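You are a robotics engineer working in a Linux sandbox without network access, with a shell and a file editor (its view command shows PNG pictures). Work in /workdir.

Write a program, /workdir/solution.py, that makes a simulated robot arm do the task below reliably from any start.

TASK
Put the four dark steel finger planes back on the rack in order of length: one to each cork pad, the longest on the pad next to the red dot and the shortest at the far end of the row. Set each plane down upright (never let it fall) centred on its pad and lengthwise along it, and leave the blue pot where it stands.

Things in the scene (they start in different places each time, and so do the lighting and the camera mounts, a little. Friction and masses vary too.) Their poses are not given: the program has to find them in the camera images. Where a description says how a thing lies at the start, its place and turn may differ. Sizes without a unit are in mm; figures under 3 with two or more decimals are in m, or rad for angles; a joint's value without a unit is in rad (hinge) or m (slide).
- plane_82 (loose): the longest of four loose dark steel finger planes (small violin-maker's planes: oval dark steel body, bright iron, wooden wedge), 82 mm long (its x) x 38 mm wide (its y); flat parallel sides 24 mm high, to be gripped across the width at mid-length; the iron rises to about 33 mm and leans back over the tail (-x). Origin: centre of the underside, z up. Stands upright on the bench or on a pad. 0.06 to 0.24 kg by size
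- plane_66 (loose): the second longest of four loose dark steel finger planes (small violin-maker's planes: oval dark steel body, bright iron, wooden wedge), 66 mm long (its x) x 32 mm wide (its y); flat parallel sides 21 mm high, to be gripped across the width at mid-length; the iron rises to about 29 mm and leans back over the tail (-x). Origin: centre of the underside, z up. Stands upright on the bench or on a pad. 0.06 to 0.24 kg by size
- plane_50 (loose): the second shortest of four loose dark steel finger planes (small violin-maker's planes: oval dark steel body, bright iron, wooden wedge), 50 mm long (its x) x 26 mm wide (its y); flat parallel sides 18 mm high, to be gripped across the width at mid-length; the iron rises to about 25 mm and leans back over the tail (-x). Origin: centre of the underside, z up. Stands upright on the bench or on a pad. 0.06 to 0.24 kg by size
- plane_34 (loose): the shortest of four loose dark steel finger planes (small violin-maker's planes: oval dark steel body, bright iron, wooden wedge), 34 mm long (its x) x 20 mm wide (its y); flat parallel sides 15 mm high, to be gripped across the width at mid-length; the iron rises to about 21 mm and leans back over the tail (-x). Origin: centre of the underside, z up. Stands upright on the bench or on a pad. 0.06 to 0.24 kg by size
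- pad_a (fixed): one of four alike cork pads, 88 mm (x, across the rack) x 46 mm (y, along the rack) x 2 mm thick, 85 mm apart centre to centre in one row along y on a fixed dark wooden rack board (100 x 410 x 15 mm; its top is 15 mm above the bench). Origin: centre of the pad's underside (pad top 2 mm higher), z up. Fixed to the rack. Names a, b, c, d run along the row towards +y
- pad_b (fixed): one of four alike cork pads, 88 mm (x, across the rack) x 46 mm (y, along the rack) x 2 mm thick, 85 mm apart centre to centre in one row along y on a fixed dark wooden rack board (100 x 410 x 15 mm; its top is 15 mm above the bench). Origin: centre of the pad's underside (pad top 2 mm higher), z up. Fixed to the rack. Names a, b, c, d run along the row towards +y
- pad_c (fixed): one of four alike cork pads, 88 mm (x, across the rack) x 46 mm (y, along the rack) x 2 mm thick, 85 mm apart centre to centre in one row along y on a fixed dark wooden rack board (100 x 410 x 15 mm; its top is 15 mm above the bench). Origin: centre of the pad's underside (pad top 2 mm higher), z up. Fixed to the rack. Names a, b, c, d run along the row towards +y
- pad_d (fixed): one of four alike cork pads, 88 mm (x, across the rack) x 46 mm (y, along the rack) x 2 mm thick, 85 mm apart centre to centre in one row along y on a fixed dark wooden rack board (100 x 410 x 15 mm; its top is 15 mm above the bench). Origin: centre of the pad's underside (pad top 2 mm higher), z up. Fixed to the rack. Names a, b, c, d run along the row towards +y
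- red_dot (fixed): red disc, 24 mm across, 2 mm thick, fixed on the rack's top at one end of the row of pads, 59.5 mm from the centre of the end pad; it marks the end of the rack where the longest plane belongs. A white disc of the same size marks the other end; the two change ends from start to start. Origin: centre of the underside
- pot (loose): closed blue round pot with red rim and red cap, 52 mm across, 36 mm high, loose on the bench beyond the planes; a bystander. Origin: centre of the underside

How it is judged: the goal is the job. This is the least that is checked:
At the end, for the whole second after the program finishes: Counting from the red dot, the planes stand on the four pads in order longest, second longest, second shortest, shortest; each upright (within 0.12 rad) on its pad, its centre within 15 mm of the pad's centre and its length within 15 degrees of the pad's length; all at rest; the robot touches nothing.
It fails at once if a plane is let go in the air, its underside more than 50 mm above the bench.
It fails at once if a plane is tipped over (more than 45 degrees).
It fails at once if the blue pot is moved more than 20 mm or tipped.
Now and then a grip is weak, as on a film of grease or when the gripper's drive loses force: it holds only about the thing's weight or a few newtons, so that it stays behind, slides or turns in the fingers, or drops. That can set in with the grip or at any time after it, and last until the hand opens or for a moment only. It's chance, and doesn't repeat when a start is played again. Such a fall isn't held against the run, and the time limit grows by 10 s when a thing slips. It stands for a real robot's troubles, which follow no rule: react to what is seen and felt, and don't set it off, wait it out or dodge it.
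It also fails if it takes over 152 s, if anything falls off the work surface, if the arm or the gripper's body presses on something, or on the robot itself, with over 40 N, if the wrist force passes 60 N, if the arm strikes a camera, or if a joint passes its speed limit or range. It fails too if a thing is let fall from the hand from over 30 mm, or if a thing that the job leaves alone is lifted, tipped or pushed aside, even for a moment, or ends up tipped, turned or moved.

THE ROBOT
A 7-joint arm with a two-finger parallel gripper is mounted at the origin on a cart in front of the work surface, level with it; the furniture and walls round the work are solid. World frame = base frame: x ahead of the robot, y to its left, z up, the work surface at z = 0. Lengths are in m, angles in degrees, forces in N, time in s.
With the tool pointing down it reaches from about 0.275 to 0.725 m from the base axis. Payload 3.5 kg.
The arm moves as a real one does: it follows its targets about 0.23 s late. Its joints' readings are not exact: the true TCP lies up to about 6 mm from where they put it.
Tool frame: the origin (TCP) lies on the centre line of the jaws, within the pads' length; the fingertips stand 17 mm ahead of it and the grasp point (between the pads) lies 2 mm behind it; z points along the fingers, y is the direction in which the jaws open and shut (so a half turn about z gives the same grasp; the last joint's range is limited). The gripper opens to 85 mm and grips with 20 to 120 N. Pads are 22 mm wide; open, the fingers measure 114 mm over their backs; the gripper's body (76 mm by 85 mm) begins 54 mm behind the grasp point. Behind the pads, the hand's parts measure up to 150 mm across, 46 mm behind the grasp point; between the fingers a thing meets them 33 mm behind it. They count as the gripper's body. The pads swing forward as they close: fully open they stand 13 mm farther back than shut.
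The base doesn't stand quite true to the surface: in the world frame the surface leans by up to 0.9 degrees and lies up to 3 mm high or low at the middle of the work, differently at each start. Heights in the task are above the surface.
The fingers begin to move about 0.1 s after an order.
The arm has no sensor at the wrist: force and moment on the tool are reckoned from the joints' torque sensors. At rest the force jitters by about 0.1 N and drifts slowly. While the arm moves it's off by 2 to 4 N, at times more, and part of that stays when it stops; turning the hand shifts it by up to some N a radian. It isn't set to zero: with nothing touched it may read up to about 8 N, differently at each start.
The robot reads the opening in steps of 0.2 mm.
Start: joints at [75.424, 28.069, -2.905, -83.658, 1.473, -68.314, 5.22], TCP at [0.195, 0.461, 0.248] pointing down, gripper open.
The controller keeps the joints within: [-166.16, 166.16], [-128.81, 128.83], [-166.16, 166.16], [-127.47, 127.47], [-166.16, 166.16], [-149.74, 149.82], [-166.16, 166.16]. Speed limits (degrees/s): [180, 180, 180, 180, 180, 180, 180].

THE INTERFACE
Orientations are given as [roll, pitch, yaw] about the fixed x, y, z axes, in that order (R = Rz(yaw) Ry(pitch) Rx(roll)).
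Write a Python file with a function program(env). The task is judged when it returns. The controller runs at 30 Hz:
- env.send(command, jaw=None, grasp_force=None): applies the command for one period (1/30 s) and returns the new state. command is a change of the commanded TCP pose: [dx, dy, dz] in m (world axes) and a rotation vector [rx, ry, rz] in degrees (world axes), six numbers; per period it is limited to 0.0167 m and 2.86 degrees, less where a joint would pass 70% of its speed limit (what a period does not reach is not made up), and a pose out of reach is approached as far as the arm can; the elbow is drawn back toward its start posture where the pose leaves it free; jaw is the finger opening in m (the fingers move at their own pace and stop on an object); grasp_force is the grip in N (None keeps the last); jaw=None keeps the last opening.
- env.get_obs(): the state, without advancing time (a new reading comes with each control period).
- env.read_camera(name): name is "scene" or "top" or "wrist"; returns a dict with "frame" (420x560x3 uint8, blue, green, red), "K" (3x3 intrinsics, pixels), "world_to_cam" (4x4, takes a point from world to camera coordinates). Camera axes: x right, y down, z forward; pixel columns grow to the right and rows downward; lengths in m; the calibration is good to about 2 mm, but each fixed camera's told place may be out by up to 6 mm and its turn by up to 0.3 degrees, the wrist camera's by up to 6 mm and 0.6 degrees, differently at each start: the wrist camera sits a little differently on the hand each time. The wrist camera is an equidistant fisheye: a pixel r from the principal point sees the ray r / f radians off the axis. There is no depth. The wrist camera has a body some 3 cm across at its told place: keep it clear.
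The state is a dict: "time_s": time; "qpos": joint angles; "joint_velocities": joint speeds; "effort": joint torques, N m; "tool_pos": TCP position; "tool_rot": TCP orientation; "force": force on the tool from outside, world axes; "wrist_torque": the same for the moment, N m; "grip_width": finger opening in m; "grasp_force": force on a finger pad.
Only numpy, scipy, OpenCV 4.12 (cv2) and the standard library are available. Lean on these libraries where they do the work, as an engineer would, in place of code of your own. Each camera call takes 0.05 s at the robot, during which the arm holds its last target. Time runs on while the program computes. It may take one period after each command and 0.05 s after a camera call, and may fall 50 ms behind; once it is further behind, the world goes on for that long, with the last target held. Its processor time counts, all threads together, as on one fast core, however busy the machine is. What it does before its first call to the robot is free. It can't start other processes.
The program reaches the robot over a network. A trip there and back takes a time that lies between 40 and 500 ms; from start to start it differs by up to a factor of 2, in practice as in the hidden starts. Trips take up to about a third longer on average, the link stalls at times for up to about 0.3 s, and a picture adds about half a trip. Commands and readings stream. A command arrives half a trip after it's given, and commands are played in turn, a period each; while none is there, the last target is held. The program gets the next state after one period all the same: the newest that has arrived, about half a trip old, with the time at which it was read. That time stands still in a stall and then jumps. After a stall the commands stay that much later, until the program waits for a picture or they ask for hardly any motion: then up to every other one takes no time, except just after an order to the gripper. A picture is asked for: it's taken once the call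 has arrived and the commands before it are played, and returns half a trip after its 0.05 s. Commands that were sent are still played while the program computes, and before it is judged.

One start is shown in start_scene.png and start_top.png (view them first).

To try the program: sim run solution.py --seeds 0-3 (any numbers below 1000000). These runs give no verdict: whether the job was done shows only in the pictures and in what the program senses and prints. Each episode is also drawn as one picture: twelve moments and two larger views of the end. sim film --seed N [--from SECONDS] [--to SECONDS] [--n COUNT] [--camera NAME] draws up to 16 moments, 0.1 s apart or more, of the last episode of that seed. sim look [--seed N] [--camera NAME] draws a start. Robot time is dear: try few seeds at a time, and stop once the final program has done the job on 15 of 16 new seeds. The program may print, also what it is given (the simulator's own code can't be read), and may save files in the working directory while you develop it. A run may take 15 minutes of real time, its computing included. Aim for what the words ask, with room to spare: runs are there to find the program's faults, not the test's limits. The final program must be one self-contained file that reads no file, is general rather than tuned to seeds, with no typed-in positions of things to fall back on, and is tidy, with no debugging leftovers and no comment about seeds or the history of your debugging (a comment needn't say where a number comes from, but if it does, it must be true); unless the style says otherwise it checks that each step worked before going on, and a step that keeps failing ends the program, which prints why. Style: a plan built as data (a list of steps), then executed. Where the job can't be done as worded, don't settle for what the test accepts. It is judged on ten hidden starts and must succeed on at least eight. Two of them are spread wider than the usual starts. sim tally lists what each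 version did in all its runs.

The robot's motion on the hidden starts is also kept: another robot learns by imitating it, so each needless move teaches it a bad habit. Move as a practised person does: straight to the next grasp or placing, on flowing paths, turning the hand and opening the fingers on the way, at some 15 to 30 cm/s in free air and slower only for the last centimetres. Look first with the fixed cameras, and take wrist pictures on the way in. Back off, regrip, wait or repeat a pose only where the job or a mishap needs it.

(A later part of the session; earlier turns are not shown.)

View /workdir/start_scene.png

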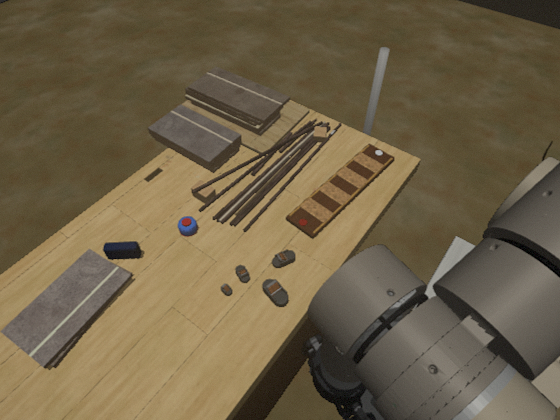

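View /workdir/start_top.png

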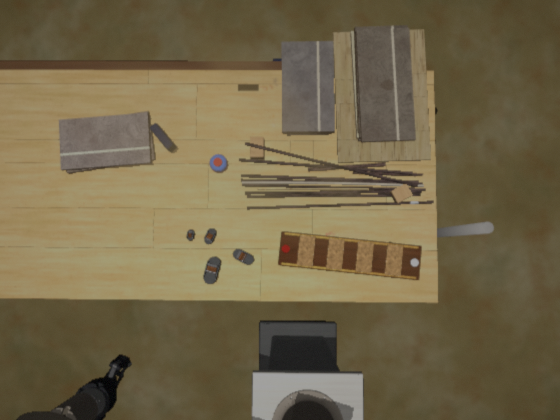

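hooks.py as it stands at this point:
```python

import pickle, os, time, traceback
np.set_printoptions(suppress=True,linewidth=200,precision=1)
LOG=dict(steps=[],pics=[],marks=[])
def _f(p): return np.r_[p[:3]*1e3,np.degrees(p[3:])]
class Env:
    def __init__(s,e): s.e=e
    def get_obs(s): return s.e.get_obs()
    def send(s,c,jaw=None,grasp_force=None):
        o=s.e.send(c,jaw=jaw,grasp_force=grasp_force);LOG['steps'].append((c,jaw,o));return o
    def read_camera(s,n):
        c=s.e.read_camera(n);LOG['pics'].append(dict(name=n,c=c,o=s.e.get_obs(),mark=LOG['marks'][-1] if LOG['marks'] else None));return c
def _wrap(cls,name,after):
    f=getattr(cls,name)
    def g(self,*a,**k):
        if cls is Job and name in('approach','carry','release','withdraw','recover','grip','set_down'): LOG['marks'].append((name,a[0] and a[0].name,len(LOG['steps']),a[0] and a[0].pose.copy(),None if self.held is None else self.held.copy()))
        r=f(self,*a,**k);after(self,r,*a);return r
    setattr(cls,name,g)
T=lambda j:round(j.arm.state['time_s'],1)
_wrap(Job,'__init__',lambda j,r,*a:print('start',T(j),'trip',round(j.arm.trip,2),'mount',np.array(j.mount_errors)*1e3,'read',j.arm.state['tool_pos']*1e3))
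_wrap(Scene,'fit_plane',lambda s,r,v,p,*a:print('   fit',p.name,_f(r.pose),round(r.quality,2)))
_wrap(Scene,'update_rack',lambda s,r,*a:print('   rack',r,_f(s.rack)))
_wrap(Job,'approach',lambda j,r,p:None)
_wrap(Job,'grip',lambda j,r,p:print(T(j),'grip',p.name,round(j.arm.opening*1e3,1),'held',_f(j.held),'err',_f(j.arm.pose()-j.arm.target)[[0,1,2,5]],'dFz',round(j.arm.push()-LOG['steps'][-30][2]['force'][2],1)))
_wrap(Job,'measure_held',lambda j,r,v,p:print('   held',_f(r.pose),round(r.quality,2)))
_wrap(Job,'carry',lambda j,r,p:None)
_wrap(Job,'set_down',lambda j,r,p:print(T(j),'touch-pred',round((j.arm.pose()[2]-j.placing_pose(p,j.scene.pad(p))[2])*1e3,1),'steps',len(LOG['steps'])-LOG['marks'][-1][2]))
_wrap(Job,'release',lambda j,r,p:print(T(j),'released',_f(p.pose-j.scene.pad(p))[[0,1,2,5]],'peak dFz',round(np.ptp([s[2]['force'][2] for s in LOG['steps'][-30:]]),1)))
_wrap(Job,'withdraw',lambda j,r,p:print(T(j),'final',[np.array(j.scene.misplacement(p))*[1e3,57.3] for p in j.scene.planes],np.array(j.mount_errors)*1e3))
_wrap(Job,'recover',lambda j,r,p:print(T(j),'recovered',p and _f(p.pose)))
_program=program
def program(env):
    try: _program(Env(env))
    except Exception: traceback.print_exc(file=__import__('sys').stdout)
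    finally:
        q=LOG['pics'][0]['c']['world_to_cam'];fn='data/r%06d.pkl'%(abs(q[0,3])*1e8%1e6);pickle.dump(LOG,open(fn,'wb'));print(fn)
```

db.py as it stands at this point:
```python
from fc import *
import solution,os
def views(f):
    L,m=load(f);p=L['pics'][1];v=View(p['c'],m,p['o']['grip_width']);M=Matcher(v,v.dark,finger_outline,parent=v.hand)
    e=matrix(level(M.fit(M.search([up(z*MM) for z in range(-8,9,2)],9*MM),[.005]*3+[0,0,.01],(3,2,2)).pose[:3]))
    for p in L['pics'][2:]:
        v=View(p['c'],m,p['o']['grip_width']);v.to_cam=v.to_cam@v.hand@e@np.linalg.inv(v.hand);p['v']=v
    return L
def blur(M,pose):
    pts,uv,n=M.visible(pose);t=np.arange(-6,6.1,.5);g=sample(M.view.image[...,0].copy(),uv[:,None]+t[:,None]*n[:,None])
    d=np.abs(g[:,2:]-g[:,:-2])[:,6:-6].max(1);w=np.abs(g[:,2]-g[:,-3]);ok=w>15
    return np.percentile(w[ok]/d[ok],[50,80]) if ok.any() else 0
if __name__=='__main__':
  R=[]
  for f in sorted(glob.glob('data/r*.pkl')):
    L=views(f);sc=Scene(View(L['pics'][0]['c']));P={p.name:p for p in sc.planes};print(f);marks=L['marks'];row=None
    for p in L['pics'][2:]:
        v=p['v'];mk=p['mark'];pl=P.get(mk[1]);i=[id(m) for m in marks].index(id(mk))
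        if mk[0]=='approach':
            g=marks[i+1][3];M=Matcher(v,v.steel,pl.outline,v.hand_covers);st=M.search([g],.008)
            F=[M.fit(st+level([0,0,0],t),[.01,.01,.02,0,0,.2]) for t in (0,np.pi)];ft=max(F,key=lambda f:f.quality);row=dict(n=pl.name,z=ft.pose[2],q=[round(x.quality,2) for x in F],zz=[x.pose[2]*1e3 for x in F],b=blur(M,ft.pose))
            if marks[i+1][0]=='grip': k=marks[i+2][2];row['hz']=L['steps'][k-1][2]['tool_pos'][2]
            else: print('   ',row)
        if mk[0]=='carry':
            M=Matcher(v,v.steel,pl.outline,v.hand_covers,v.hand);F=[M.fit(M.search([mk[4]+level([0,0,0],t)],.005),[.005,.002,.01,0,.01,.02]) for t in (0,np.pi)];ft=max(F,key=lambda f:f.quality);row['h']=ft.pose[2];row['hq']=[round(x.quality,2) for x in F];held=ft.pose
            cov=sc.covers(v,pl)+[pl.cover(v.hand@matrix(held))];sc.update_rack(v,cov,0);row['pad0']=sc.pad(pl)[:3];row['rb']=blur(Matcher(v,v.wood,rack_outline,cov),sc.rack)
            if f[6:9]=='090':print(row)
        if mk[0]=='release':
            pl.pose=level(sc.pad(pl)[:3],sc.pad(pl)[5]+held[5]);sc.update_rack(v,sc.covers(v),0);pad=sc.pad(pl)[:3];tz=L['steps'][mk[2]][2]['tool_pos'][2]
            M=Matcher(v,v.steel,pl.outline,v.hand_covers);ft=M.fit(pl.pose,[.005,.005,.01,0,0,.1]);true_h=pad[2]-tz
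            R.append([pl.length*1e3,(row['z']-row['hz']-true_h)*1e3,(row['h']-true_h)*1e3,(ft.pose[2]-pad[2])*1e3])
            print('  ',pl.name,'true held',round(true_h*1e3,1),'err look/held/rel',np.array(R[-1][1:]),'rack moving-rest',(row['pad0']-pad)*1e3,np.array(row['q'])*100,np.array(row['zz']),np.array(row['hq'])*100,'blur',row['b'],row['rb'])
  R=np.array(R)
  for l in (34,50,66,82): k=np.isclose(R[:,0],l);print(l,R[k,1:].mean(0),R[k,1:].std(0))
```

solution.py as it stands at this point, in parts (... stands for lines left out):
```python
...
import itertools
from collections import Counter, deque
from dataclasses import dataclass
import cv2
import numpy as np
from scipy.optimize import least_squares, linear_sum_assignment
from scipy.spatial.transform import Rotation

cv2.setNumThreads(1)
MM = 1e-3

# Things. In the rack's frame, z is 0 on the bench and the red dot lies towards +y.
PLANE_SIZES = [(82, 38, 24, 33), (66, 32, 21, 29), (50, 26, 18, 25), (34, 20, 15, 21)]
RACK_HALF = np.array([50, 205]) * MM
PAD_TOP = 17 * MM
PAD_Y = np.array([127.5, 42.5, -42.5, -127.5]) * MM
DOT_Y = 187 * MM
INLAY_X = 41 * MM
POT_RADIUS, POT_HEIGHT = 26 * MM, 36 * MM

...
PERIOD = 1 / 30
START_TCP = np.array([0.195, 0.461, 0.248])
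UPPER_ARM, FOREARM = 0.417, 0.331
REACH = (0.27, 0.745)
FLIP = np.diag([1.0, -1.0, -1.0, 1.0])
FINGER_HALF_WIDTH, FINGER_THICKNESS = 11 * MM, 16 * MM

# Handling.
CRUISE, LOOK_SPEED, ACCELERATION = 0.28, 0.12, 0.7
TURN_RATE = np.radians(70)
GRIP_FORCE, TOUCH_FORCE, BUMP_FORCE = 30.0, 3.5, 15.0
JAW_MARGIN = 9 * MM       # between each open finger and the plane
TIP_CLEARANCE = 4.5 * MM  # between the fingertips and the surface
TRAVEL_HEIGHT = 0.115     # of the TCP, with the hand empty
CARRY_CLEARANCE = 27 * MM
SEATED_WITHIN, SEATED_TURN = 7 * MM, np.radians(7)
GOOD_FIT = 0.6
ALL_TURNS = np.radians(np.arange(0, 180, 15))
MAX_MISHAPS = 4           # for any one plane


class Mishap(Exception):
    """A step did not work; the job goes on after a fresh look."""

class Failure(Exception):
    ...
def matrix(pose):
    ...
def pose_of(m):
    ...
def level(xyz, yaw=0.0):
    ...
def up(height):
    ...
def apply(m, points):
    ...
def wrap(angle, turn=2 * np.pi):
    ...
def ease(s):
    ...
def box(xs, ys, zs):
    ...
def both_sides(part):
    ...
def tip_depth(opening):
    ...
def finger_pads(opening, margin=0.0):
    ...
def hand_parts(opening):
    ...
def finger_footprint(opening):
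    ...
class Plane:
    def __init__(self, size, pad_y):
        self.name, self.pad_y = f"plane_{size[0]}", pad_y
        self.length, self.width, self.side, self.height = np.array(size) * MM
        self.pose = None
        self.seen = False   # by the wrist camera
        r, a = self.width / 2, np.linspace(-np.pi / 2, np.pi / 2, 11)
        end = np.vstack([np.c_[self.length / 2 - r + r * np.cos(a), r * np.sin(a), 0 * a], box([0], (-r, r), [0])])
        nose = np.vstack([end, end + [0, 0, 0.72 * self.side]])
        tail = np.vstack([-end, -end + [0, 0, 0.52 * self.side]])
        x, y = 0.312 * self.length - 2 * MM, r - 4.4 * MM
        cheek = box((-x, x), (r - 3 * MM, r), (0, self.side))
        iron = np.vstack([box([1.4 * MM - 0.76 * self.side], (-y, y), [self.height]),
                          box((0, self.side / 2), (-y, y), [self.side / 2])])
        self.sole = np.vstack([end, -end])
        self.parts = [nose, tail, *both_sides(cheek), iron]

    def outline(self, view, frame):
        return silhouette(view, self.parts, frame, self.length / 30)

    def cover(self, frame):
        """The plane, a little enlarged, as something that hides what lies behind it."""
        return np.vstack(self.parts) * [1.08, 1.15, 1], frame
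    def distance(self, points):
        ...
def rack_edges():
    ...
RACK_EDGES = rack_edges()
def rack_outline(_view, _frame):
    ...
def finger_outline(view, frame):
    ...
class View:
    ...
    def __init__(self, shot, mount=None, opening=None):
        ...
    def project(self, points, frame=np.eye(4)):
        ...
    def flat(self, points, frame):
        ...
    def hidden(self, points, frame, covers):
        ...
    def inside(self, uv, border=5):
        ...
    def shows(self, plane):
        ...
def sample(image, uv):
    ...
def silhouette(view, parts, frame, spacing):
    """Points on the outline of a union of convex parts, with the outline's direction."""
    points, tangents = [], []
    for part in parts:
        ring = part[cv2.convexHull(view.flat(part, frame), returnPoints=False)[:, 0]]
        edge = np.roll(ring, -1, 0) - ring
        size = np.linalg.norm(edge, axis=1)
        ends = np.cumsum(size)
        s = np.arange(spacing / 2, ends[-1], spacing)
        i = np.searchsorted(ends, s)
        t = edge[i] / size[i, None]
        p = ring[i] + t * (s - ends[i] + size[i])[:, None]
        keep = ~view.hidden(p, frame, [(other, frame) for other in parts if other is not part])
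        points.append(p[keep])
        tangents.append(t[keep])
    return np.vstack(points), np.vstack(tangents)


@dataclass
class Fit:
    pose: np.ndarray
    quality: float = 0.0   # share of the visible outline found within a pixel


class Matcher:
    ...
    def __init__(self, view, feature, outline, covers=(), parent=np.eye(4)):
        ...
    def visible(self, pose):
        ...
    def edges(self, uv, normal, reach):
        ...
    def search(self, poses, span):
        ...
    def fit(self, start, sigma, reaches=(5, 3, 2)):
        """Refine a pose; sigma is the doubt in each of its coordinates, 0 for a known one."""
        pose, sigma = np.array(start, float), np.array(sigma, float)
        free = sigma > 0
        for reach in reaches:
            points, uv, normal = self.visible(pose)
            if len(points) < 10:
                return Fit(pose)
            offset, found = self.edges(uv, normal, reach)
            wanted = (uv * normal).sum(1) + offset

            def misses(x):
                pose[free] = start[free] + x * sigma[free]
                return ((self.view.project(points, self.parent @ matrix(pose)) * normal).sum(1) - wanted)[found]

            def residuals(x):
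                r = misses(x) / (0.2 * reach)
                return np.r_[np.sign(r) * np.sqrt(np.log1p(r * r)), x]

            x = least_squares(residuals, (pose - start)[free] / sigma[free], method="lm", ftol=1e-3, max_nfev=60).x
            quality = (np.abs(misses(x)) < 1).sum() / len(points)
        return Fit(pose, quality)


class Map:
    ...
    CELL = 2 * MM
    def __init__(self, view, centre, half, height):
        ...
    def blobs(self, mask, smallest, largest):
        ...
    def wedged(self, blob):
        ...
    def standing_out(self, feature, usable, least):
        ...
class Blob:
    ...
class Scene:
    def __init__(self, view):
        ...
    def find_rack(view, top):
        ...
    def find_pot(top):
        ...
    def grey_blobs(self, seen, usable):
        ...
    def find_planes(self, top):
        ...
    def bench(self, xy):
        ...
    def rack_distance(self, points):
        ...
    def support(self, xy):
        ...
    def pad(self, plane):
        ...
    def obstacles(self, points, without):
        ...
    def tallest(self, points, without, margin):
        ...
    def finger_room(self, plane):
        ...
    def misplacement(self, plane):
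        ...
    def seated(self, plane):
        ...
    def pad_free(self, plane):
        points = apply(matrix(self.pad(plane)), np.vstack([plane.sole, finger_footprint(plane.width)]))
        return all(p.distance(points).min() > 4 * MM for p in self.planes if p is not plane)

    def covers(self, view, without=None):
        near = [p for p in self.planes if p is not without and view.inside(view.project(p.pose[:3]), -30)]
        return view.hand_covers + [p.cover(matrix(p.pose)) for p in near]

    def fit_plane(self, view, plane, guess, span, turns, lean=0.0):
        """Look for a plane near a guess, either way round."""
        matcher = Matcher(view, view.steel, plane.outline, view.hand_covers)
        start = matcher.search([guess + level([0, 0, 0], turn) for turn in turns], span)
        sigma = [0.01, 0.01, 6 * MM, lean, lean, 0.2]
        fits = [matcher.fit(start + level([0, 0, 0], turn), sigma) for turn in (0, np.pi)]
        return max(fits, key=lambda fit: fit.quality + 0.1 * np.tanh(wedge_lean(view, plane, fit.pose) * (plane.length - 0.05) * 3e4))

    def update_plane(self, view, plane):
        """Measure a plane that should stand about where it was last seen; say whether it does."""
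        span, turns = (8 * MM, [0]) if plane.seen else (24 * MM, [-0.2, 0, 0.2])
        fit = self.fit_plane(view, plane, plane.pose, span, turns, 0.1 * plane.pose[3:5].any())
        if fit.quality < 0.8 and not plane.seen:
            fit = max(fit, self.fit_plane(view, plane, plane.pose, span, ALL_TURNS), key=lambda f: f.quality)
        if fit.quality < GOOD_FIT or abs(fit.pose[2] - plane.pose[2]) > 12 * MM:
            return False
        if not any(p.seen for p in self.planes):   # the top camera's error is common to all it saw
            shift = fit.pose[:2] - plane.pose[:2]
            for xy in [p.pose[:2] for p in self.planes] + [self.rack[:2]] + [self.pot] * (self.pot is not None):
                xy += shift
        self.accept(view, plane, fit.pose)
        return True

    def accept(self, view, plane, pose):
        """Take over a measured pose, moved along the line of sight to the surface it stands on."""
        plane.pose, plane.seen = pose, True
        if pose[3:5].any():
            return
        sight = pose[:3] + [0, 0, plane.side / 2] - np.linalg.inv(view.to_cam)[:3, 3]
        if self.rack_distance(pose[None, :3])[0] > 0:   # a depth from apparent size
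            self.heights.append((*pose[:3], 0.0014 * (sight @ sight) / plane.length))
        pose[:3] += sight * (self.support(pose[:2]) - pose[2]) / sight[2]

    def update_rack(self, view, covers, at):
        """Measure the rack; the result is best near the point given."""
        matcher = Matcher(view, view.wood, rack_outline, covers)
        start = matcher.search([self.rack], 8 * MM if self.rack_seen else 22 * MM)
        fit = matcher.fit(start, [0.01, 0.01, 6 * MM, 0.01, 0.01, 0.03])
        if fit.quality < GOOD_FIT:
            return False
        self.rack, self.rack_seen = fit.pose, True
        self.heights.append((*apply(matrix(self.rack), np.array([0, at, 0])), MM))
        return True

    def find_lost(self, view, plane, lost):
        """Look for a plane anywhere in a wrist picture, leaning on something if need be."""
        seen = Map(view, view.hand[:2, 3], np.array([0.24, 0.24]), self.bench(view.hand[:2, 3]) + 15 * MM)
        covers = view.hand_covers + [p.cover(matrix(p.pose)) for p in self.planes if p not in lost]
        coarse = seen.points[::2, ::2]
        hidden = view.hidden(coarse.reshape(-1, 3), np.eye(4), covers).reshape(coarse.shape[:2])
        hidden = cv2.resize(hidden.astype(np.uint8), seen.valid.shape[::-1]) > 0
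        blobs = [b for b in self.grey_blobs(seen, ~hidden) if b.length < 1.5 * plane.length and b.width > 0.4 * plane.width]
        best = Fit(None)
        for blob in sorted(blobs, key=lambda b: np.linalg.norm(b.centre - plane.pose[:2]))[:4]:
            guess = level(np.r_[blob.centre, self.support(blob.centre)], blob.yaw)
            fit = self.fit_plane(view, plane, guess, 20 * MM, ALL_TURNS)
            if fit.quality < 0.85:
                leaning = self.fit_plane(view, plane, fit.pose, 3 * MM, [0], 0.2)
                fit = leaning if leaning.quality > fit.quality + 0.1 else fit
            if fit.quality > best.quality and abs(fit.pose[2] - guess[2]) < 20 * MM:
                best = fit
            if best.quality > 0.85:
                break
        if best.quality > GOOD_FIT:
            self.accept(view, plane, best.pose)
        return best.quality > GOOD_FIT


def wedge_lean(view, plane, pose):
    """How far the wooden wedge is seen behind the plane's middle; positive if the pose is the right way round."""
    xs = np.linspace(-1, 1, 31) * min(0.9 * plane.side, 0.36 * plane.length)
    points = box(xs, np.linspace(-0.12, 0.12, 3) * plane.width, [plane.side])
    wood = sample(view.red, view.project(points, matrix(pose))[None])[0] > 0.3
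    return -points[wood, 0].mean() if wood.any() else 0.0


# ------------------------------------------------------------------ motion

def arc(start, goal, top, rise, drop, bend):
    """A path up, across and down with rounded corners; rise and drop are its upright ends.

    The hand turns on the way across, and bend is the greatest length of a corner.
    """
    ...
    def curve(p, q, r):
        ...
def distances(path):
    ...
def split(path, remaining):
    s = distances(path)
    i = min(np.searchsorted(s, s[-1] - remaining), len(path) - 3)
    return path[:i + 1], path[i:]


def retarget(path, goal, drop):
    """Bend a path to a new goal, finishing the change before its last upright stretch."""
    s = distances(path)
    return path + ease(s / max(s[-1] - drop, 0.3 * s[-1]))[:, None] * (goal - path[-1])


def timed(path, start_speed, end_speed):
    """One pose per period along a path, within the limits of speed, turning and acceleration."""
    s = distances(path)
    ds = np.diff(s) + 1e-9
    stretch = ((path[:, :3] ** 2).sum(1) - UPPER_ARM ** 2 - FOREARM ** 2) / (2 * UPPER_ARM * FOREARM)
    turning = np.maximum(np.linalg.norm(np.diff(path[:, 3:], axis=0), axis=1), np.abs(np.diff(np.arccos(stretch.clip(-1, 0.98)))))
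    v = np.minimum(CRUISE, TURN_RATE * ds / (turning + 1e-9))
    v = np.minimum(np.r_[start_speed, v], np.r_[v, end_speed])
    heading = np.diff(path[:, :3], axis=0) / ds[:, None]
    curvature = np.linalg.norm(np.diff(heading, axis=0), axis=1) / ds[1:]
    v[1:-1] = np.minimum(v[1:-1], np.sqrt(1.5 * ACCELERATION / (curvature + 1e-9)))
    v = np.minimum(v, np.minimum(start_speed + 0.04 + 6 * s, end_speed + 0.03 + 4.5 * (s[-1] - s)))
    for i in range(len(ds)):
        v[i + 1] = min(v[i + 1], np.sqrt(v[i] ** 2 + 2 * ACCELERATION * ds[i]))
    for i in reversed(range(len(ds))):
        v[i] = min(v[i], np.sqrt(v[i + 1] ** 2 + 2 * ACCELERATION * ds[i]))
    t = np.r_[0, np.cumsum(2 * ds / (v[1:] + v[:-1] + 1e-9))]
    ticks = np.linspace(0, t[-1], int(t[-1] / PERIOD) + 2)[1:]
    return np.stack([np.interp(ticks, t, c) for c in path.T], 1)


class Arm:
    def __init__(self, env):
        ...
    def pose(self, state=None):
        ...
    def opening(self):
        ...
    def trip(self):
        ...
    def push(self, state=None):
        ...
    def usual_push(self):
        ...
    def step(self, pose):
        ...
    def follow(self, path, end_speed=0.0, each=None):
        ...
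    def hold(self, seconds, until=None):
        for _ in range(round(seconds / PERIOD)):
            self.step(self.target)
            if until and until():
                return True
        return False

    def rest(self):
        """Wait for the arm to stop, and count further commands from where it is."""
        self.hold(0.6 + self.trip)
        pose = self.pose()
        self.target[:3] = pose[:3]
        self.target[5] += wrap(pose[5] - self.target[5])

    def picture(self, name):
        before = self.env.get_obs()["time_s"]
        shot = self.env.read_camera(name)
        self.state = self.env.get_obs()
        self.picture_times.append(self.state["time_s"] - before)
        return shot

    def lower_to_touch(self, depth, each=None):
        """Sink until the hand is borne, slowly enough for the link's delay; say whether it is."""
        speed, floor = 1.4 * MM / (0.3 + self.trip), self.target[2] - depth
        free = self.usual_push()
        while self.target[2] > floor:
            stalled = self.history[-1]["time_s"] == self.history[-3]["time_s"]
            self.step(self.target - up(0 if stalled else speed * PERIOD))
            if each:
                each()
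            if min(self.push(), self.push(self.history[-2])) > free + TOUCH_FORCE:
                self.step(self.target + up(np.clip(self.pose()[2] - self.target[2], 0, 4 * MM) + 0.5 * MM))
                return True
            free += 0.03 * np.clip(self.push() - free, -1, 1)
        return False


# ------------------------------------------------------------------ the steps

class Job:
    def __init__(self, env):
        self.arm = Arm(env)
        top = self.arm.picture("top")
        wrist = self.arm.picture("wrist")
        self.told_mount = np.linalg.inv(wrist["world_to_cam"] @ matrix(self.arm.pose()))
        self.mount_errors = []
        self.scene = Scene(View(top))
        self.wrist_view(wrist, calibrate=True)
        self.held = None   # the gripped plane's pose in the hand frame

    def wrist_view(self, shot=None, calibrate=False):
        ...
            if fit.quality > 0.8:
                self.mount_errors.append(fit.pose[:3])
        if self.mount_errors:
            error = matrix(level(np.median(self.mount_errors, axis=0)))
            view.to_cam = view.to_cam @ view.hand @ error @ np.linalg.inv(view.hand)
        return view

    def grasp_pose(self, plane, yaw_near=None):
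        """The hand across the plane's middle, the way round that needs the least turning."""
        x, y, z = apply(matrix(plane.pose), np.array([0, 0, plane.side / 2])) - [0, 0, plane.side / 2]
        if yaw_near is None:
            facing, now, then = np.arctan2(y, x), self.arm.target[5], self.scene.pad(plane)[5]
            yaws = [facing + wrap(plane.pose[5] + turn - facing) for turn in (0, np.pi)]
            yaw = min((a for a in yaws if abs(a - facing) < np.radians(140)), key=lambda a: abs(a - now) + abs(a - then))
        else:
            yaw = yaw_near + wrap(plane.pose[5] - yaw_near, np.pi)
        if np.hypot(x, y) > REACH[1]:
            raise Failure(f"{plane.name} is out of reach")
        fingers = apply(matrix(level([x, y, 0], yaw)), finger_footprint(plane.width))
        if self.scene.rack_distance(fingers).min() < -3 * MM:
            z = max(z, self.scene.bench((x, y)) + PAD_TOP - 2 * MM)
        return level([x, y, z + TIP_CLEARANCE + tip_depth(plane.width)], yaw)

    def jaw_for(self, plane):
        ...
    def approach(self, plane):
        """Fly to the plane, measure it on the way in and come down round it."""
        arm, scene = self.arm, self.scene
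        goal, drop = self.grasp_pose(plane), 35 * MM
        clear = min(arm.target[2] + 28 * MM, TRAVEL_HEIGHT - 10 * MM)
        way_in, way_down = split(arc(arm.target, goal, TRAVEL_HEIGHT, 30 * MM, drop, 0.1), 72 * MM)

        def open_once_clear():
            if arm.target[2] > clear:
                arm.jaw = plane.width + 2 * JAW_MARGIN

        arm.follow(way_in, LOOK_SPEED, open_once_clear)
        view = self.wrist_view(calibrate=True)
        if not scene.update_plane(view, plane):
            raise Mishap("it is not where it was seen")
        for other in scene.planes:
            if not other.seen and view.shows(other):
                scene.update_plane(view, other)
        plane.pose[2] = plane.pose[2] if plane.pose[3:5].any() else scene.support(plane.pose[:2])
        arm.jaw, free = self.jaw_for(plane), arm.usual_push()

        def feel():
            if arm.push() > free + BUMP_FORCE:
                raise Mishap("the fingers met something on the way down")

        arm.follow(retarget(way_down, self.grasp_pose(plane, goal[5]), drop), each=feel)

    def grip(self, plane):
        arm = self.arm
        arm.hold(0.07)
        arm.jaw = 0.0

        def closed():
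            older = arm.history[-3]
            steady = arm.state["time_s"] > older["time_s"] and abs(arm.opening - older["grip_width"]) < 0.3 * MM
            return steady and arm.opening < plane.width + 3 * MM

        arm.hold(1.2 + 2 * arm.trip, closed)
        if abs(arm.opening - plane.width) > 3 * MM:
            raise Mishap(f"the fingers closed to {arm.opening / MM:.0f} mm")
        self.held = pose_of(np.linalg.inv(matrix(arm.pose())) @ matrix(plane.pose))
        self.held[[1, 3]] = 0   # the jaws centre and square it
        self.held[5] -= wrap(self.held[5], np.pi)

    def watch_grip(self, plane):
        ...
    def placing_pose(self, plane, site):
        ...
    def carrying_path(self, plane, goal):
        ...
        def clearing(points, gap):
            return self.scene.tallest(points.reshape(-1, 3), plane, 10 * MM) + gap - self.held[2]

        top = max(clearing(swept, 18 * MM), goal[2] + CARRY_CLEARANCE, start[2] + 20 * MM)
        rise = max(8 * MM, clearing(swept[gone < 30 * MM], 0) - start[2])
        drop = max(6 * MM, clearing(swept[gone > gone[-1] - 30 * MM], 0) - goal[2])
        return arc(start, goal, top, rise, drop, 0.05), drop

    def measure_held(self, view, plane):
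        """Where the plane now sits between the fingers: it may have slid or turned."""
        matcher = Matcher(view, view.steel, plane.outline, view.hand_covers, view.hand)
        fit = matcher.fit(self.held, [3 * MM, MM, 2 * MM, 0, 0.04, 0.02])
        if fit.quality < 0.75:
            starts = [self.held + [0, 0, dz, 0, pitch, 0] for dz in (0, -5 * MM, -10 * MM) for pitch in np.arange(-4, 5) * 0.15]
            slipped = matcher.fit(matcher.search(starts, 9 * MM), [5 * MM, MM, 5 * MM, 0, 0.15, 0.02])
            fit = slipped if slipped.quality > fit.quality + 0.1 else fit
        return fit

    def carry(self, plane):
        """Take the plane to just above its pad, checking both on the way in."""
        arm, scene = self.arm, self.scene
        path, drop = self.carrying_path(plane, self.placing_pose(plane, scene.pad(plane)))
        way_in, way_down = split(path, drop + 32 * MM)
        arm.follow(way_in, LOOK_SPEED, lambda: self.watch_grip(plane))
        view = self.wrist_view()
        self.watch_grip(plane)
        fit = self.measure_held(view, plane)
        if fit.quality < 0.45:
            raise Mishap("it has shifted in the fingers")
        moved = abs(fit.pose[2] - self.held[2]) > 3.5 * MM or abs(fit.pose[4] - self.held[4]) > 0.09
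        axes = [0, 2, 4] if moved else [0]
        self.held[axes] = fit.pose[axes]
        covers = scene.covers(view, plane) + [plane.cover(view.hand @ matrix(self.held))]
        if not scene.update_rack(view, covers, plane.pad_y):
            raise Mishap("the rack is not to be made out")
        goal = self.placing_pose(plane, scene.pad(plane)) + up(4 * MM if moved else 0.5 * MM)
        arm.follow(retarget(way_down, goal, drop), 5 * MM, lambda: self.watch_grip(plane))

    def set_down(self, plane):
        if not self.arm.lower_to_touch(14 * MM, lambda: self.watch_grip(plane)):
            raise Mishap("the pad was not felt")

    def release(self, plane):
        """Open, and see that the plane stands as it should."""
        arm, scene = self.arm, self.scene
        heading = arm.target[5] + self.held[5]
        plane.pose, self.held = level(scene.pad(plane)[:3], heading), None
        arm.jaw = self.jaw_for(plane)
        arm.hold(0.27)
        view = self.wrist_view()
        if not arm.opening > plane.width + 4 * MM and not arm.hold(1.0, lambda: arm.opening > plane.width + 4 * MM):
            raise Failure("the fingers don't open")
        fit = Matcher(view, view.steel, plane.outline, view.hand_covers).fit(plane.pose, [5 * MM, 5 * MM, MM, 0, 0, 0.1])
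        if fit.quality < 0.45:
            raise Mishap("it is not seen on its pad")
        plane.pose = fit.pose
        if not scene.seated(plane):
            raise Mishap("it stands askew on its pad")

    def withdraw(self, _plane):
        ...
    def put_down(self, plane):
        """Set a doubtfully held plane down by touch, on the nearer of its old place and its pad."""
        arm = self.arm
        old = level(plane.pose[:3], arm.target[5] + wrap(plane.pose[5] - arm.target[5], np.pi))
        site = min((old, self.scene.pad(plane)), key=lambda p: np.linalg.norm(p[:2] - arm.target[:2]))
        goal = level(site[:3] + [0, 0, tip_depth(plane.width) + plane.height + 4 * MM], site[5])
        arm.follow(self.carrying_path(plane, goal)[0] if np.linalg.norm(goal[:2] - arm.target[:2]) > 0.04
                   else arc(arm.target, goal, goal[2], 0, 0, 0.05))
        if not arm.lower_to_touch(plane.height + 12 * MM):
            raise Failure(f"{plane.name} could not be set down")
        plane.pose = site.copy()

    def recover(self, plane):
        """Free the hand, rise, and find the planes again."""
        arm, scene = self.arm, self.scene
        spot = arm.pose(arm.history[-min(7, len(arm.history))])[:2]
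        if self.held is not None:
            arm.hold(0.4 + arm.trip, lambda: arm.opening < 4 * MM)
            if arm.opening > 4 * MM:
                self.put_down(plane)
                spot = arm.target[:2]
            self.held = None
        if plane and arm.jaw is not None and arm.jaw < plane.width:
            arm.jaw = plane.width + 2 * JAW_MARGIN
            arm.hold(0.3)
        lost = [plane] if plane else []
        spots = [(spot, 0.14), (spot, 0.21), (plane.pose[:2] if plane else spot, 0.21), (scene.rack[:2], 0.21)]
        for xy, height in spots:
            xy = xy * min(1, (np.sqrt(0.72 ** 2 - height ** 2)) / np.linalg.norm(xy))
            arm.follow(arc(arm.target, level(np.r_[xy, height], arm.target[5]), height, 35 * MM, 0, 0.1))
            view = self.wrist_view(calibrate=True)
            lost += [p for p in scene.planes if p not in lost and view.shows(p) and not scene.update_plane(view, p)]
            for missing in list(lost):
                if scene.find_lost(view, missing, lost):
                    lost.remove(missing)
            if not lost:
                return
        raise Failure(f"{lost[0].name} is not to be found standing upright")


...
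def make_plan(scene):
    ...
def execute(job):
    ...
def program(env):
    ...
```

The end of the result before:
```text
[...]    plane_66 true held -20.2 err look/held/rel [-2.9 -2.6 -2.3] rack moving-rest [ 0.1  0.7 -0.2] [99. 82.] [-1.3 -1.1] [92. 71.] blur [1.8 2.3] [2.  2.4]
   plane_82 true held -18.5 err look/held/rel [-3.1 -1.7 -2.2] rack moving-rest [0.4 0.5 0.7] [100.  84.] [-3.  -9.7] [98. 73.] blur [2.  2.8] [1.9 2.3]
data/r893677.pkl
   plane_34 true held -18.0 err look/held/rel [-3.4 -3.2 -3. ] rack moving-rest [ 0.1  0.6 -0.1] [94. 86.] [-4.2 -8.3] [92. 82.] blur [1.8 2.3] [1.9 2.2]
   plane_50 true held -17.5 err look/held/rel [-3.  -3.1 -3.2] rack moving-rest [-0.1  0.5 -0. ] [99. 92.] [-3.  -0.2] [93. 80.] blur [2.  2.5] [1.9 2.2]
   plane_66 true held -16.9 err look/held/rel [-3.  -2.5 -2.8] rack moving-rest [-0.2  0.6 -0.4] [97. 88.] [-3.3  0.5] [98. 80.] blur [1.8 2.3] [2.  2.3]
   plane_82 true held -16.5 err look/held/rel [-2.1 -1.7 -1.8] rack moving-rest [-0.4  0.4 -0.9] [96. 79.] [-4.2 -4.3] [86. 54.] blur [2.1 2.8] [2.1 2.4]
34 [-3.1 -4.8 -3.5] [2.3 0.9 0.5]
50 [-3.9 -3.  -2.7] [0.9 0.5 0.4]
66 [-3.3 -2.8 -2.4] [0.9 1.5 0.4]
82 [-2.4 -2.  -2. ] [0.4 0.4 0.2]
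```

```bash
cd /workdir; python3 - <<'E'
s=open('solution.py').read()
def rep(a,b,n=1):
    global s
    assert s.count(a)>=1,a
    s=s.replace(a,b)
def between(a,b,new):
    global s
    i=s.index(a);j=s.index(b,i);s=s[:i]+new+s[j:]
rep('''        r, a = self.width / 2, np.linspace(-np.pi / 2, np.pi / 2, 11)
        end = np.vstack([np.c_[self.length / 2 - r + r * np.cos(a)''','''        r, a = self.width / 2 - BEVEL, np.linspace(-np.pi / 2, np.pi / 2, 11)
        end = np.vstack([np.c_[(self.length - self.width) / 2 + r * np.cos(a)''')
rep("r - 4.4 * MM","r - 4.1 * MM")
rep("RACK_HALF =","BEVEL = 0.28 * MM   # a plane's outline lies this much inside its nominal size\nRACK_HALF =")
rep("TIP_CLEARANCE = 4.5 * MM ","TIP_CLEARANCE = 4 * MM   ")
rep("30.0, 3.5, 15.0","30.0, 4.5, 15.0")
rep("GOOD_FIT = 0.6\n","GOOD_FIT, MAX_BLUR = 0.6, 2.7\n")
rep('''    quality: float = 0.0   # share of the visible outline found within a pixel
''','''    quality: float = 0.0   # share of the visible outline found within a pixel
    closeness: float = 0.0   # like quality, but on a finer scale
    blur: float = 0.0   # usual width of the edges, in pixels
''')
rep('''            quality = (np.abs(misses(x)) < 1).sum() / len(points)
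        return Fit(pose, quality)
''','''            miss = np.abs(misses(x))
        return Fit(pose, (miss < 1).sum() / len(points), np.exp(-(miss / 0.5) ** 2).sum() / len(points), self.blur(uv, normal))

    def blur(self, uv, normal):
        blue = sample(self.view.image, uv[:, None] + np.arange(-5, 5.1, 0.5)[:, None] * normal[:, None])[..., 0]
        step, steepest = np.abs(blue[:, 0] - blue[:, -1]), np.abs(blue[:, 6:-4] - blue[:, 4:-6]).max(1)
        clear = step > 15
        return np.median(step[clear] / (steepest[clear] + 1)) if clear.any() else 0.0
''')
between("    def fit_plane(","    def accept(",'''    def fit_plane(self, view, plane, guess, span, turns, lean=0.0):
        """Look for a plane near a guess, either way round."""
        matcher = Matcher(view, view.steel, plane.outline, view.hand_covers)
        start = matcher.search([guess + level([0, 0, 0], turn) for turn in turns], span)
        sigma = [0.01, 0.01, 5 * MM, lean, lean, 0.2]
        fits = [matcher.fit(start + level([0, 0, 0], turn), sigma) for turn in (0, np.pi)]
        return max(fits, key=lambda fit: fit.closeness + 0.1 * wedge_agreement(view, plane, fit.pose))

    def measure_plane(self, view, plane):
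        """Fit a plane that should stand about where it was last seen."""
        span, turns = (10 * MM, [0]) if plane.seen else (24 * MM, [-0.2, 0, 0.2])
        fit = self.fit_plane(view, plane, plane.pose, span, turns, 0.1 * plane.leaning)
        if fit.quality < 0.8 and not plane.seen:
            fit = max(fit, self.fit_plane(view, plane, plane.pose, span, ALL_TURNS), key=lambda f: f.quality)
        return fit

    def update_plane(self, view, plane, fit=None):
        """Take over a plane's measured pose, if it is credible; say whether it is."""
        fit = fit or self.measure_plane(view, plane)
        if fit.quality < GOOD_FIT or abs(fit.pose[2] - plane.pose[2]) > 20 * MM:
            return False
        first, before = not any(p.seen for p in self.planes), plane.pose[:2].copy()
        self.accept(view, plane, fit.pose)
        if first:   # the top camera's error is common to all it saw
            others = [p.pose for p in self.planes if p is not plane] + [self.rack] + [self.pot] * (self.pot is not None)
            for place in others:
                place[:2] += plane.pose[:2] - before
        return True

''')
rep("        if pose[3:5].any():\n            return\n","        if plane.leaning:\n            return\n")
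rep('''    def outline(self, view, frame):''','''    @property
    def leaning(self):
        return bool(self.pose[3:5].any())

    def outline(self, view, frame):''')
between("    def update_rack(","    def find_lost",'''    def measure_rack(self, view, covers):
        matcher = Matcher(view, view.wood, rack_outline, covers)
        start = matcher.search([self.rack], 8 * MM if self.rack_seen else 22 * MM)
        return matcher.fit(start, [0.01, 0.01, 6 * MM, 0.01, 0.01, 0.03])

    def update_rack(self, view, fit):
        """Take over the rack's measured pose, if it is credible; say whether it is."""
        if fit.quality < GOOD_FIT:
            return False
        self.rack, self.rack_seen = fit.pose, True
        below = view.hand[:2, 3]
        if self.rack_distance(view.hand[None, :3, 3])[0] < 0:
            self.heights.append((*below, self.support(below) - PAD_TOP, 1.5 * MM))
        return True

''')
between("def wedge_lean","# ------------------------------------------------------------------ motion",'''def wedge_agreement(view, plane, pose):
    """From -1 to 1, whether the wedge's place speaks for the plane being this way round.

    Seen from above, the wedge lies behind the middle of the long planes and ahead of it on the shortest.
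    """
    xs = np.linspace(-1, 1, 31) * min(0.9 * plane.side, 0.36 * plane.length)
    points = box(xs, np.linspace(-0.12, 0.12, 3) * plane.width, [plane.side])
    wood = sample(view.red, view.project(points, matrix(pose))[None])[0] > 0.3
    expected = 0.1 * (50 * MM - plane.length)
    return np.tanh(points[wood, 0].mean() * expected / (2 * MM) ** 2) if wood.any() else 0.0


''')
rep('''    s = distances(path)
    ds = np.diff(s) + 1e-9
''','''    path = path.copy()
    path[:, :2] *= np.minimum(1, np.sqrt(REACH[1] ** 2 - path[:, 2] ** 2) / np.hypot(path[:, 0], path[:, 1]))[:, None]
    s = distances(path)
    ds = np.diff(s) + 1e-9
''')
rep("within the limits of speed, turning and acceleration","within the limits of reach, speed, turning and acceleration")
between("    def rest(self)","    def picture(",'')
between("    def lower_to_touch","# ------------------------------------------------------------------ the steps",'''    def lower_to_touch(self, depth, each=None, haste=1.0):
        """Sink until the hand is borne, slowly enough for the link's delay; say whether it is."""
        speed, floor = haste * 1.4 * MM / (0.3 + self.trip), self.target[2] - depth
        free = np.percentile([self.push(state) for state in self.history], 80)
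        while self.target[2] > floor:
            stalled = self.history[-1]["time_s"] == self.history[-3]["time_s"]
            self.step(self.target - up(0 if stalled else speed * PERIOD))
            if each:
                each()
            if min(self.push(), self.push(self.history[-2])) > free + TOUCH_FORCE:
                self.step(self.target + up(np.clip(self.pose()[2] - self.target[2], 0, 4 * MM) + 0.5 * MM))
                return True
            free += 0.06 * np.clip(self.push() - free, -1, 1)   # follow the reading's drift
        return False


''')
between("        self.mount_errors = []","    def grasp_pose",'''        self.mount_error = None
        self.blurs = False   # whether the wrist camera needs a still hand
        self.held = None     # the gripped plane's pose in the hand frame
        self.scene = Scene(View(top))
        self.wrist_view(wrist)

    def wrist_view(self, shot=None):
        """A wrist picture whose camera is placed by where it sees the fingers."""
        view = View(shot or self.arm.picture("wrist"), self.told_mount, self.arm.opening)
        if self.mount_error is None and self.held is None:
            matcher = Matcher(view, view.dark, finger_outline, parent=view.hand)
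            start = matcher.search([up(z * MM) for z in range(-8, 9, 2)], 9 * MM)
            fit = matcher.fit(start, [5 * MM, 5 * MM, 5 * MM, 0, 0, 0.01], (3, 2, 2))
            if fit.quality > 0.68:
                self.mount_error = matrix(level(fit.pose[:3]))
        if self.mount_error is not None:
            view.to_cam = view.to_cam @ view.hand @ self.mount_error @ np.linalg.inv(view.hand)
        return view

    def look_in_passing(self, way_in, measure, each):
        """Follow a path and measure at its end; the hand stops only if its pictures are poor."""
        self.arm.follow(way_in, 0.0 if self.blurs else LOOK_SPEED, each)
        self.arm.hold(0.15 * self.blurs)
        view = self.wrist_view()
        fit = measure(view)
        if fit.quality < GOOD_FIT or fit.blur > MAX_BLUR and not self.blurs:
            self.blurs |= fit.blur > MAX_BLUR
            self.arm.hold(0.15)
            view = self.wrist_view()
            fit = measure(view)
        return view, fit

''')
between("        arm.follow(way_in, LOOK_SPEED, open_once_clear)","        for other in scene.planes",'''        view, fit = self.look_in_passing(way_in, lambda v: scene.measure_plane(v, plane), open_once_clear)
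        if not scene.update_plane(view, plane, fit):
            raise Mishap("it is not where it was seen")
''')
rep("        plane.pose[2] = plane.pose[2] if plane.pose[3:5].any() else scene.support(plane.pose[:2])\n","        if not plane.leaning:\n            plane.pose[2] = scene.support(plane.pose[:2])\n")
between("    def measure_held","    def set_down",'''    def measure_held(self, view, plane):
        """Where the plane now sits between the fingers: it may have slid or turned."""
        matcher = Matcher(view, view.steel, plane.outline, view.hand_covers, view.hand)
        ways = [self.held, self.held * [1, 1, 1, 1, -1, 1] + level([0, 0, 0], np.pi)]
        fit = max((matcher.fit(way, [3 * MM, MM, 2 * MM, 0, 0.03, 0.02]) for way in ways), key=lambda f: f.closeness)
        if fit.quality < 0.8:
            for way, dz in itertools.product(ways, (0, -8 * MM)):
                starts = [way + [0, 0, dz, 0, pitch, 0] for pitch in np.arange(-4, 5) * 0.15]
                slipped = matcher.fit(matcher.search(starts, 9 * MM), [5 * MM, MM, 6 * MM, 0, 0.15, 0.02])
                fit = slipped if slipped.closeness > fit.closeness + 0.05 else fit
        return fit

    def carry(self, plane):
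        """Take the plane to just above its pad, checking both on the way in."""
        arm, scene = self.arm, self.scene
        path, drop = self.carrying_path(plane, self.placing_pose(plane, scene.pad(plane)))
        way_in, way_down = split(path, drop + 32 * MM)

        def measure_rack(view):
            self.watch_grip(plane)
            return scene.measure_rack(view, scene.covers(view, plane) + [plane.cover(view.hand @ matrix(self.held))])

        view, rack = self.look_in_passing(way_in, measure_rack, lambda: self.watch_grip(plane))
        if not scene.update_rack(view, rack):
            raise Mishap("the rack is not to be made out")
        fit = self.measure_held(view, plane)
        if fit.quality < 0.5:
            raise Mishap("it has shifted in the fingers")
        x, _, z, _, pitch, yaw = fit.pose
        turned = abs(pitch) > 0.08
        slipped = turned or abs(z - self.held[2]) > 4 * MM
        self.held = np.array([x, 0, z if slipped else (z + self.held[2]) / 2, 0, pitch * turned, yaw - wrap(yaw, np.pi)])
        goal = self.placing_pose(plane, scene.pad(plane)) + up(3 * MM if slipped else 0.5 * MM)
        arm.follow(retarget(way_down, goal, drop), 4 * MM, lambda: self.watch_grip(plane))

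''')
rep('''        if not self.arm.lower_to_touch(14 * MM,''','''        """A weak grip lets the plane slide up unfelt, so the search reaches past the fingertips."""
        if not self.arm.lower_to_touch(20 * MM,''')
rep('''        self.held = pose_of(np.linalg.inv(matrix(arm.pose()))''','''        if np.linalg.norm(arm.pose()[:3] - arm.target[:3]) > 7 * MM:   # a command the arm couldn't follow is lost
            arm.target[:3] = arm.pose()[:3]
        self.held = pose_of(np.linalg.inv(matrix(arm.pose()))''')
rep('''        view = self.wrist_view()
        scene.update_rack(view, scene.covers(view), 0)
''','''        arm.hold(0.2)
        view = self.wrist_view()
        scene.update_rack(view, scene.measure_rack(view, scene.covers(view)))
''')
rep("lower_to_touch(plane.height + 12 * MM)","lower_to_touch(plane.height + 20 * MM, haste=1.6)")
rep("            view = self.wrist_view(calibrate=True)\n","            arm.hold(0.15)\n            view = self.wrist_view()\n")
open('solution.py','w').write(s)
s=open('hooks.py').read().replace("np.array(j.mount_errors)*1e3,'read'","None if j.mount_error is None else j.mount_error[:3,3]*1e3,'read'").replace(",np.array(j.mount_errors)*1e3))","))")
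s=s.replace("round(r.quality,2)))","round(r.quality,2),round(r.closeness,2),round(r.blur,1)))").replace("_wrap(Scene,'update_rack',lambda s,r,*a:print('   rack',r,_f(s.rack)))","_wrap(Scene,'measure_rack',lambda s,r,*a:print('   rack',_f(r.pose),round(r.quality,2),round(r.blur,1)))")
open('hooks.py','w').write(s)
s=open('db.py').read().replace("sc.update_rack(v,cov,0)","sc.update_rack(v,sc.measure_rack(v,cov))").replace("sc.update_rack(v,sc.covers(v),0)","sc.update_rack(v,sc.measure_rack(v,sc.covers(v)))").replace("round(x.quality,2)","round(x.closeness+.1*wedge_agreement(v,pl,x.pose if mk[0]=='approach' else pose_of(v.hand@matrix(x.pose))),2)").replace("lambda f:f.quality","lambda f:f.closeness").replace("b=blur(M,ft.pose)","b=round(ft.blur,1)").replace("            if f[6:9]=='090':print(row)\n","")
open('db.py','w').write(s)
E
python3 db.py
```

```text
data/r090154.pkl
    {'n': 'plane_34', 'z': np.float64(-0.021234898014236666), 'q': [np.float64(0.58), np.float64(0.62)], 'zz': [np.float64(-20.672094797329095), np.float64(-21.234898014236666)], 'b': np.float32(3.9)}
    {'n': 'plane_34', 'z': np.float64(-0.01638486903493547), 'q': [np.float64(0.54), np.float64(0.54)], 'zz': [np.float64(-17.657497294531627), np.float64(-16.38486903493547)], 'b': np.float32(3.6)}
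    {'n': 'plane_34', 'z': np.float64(-0.011679998168969776), 'q': [np.float64(0.61), np.float64(0.48)], 'zz': [np.float64(-11.679998168969776), np.float64(-9.8711783500881)], 'b': np.float32(3.4)}
data/r117431.pkl
   plane_34 true held -20.2 err look/held/rel [ 4.7 -2.9 -1.5] rack moving-rest [ 0.7  0.8 -0. ] [69. 71.] [ 8.4 10.9] [78. 43.] blur 1.6 [2.  2.3]
   plane_50 true held -20.0 err look/held/rel [-0.1 -2.1 -1.2] rack moving-rest [ 0.5  1.  -0.4] [71. 53.] [7.5 9.6] [68. 58.] blur 1.8 [2.  2.4]
   plane_66 true held -19.6 err look/held/rel [-0.7  0.1 -0.8] rack moving-rest [ 0.1  0.9 -0.8] [88. 60.] [5.9 5.6] [74. 21.] blur 2.0 [1.9 2.4]
   plane_82 true held -20.2 err look/held/rel [-0.3 -0.3 -0.6] rack moving-rest [ 0.2  1.  -0.2] [93. 53.] [4.2 4.3] [74. 44.] blur 1.9 [2.  2.3]
data/r166299.pkl
   plane_34 true held -17.9 err look/held/rel [ 4.1 -3.8 -1.8] rack moving-rest [ 0.6  0.8 -0.1] [74. 80.] [2.  6.6] [79. 50.] blur 1.9 [2.  2.3]
   plane_50 true held -17.2 err look/held/rel [-2.2 -1.8 -1. ] rack moving-rest [ 0.4  0.9 -0.6] [76. 68.] [-0.8  6.7] [71. 57.] blur 2.1 [1.9 2.2]
   plane_66 true held -18.1 err look/held/rel [-0.  -1.4 -0.8] rack moving-rest [ 0.2  0.9 -0.8] [90. 50.] [2.5 4.6] [65. 35.] blur 1.7 [2.  2.2]
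   plane_82 true held -18.6 err look/held/rel [-0.7 -1.4 -0.9] rack moving-rest [-0.2  0.3 -1.4] [87. 38.] [ 0.3 -3.9] [64. 23.] blur 2.0 [1.9 2.3]
data/r375067.pkl
   plane_82 true held -19.8 err look/held/rel [ 0.1 -1.5 -0. ] rack moving-rest [0.8 0.3 0.2] [93. 57.] [-0.5  3. ] [75. 44.] blur 2.0 [2.1 2.4]
   plane_66 true held -16.9 err look/held/rel [-2.5 -4.2 -1.2] rack moving-rest [ 0.7  0.5 -0.2] [82. 65.] [1.6 3.6] [77. 42.] blur 1.9 [2.  2.2]
   plane_50 true held -19.2 err look/held/rel [-2.5 -1.  -0.2] rack moving-rest [ 0.5  0.7 -0.1] [79. 63.] [-3.8 -4.4] [62. 35.] blur 1.6 [2.  2.3]
   plane_34 true held -21.0 err look/held/rel [-0.5 -3.5 -1.4] rack moving-rest [ 0.4  0.7 -0.2] [78. 67.] [-0.3  4.3] [66. 39.] blur 1.7 [2.  2.3]
data/r597423.pkl
   plane_34 true held -23.2 err look/held/rel [ 2.2 -3.3 -0.3] rack moving-rest [ 0.4  0.4 -0. ] [78. 39.] [  2.6 -18. ] [77. 58.] blur 2.0 [2.1 2.5]
   plane_50 true held -20.3 err look/held/rel [-1.  -1.5 -0.9] rack moving-rest [0.4 0.6 0. ] [78. 59.] [1.2 2.5] [66. 53.] blur 1.8 [2.  2.3]
   plane_66 true held -20.2 err look/held/rel [-0.5 -1.2 -0.7] rack moving-rest [ 0.1  0.7 -0.2] [88. 49.] [1.1 2.1] [65. 23.] blur 1.8 [2.  2.4]
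   plane_82 true held -18.5 err look/held/rel [-1.5 -1.1 -0.9] rack moving-rest [0.4 0.5 0.7] [81. 40.] [-1.4 -7.9] [70. 37.] blur 2.1 [1.9 2.3]
data/r893677.pkl
   plane_34 true held -18.0 err look/held/rel [ 4.9 -2.2 -1.1] rack moving-rest [ 0.1  0.6 -0.1] [64. 45.] [ 4.1 -4.1] [65. 49.] blur 1.7 [1.9 2.2]
   plane_50 true held -17.5 err look/held/rel [-0.1 -1.5 -1.5] rack moving-rest [-0.1  0.5 -0. ] [75. 60.] [-0.1  2.7] [63. 62.] blur 2.0 [1.9 2.2]
   plane_66 true held -16.9 err look/held/rel [-1.  -1.3 -1.4] rack moving-rest [-0.2  0.6 -0.4] [79. 58.] [-1.2  3. ] [67. 37.] blur 1.6 [2.  2.3]
   plane_82 true held -16.5 err look/held/rel [-0.  -0.7 -0.4] rack moving-rest [-0.4  0.4 -0.9] [80. 52.] [-2.2 -1.4] [67. 17.] blur 2.0 [2.1 2.4]
34 [ 3.1 -3.1 -1.2] [2.  0.5 0.5]
50 [-1.2 -1.6 -1. ] [1.  0.3 0.4]
66 [-0.9 -1.6 -1. ] [0.8 1.4 0.3]
82 [-0.5 -1.  -0.6] [0.6 0.5 0.3]
```

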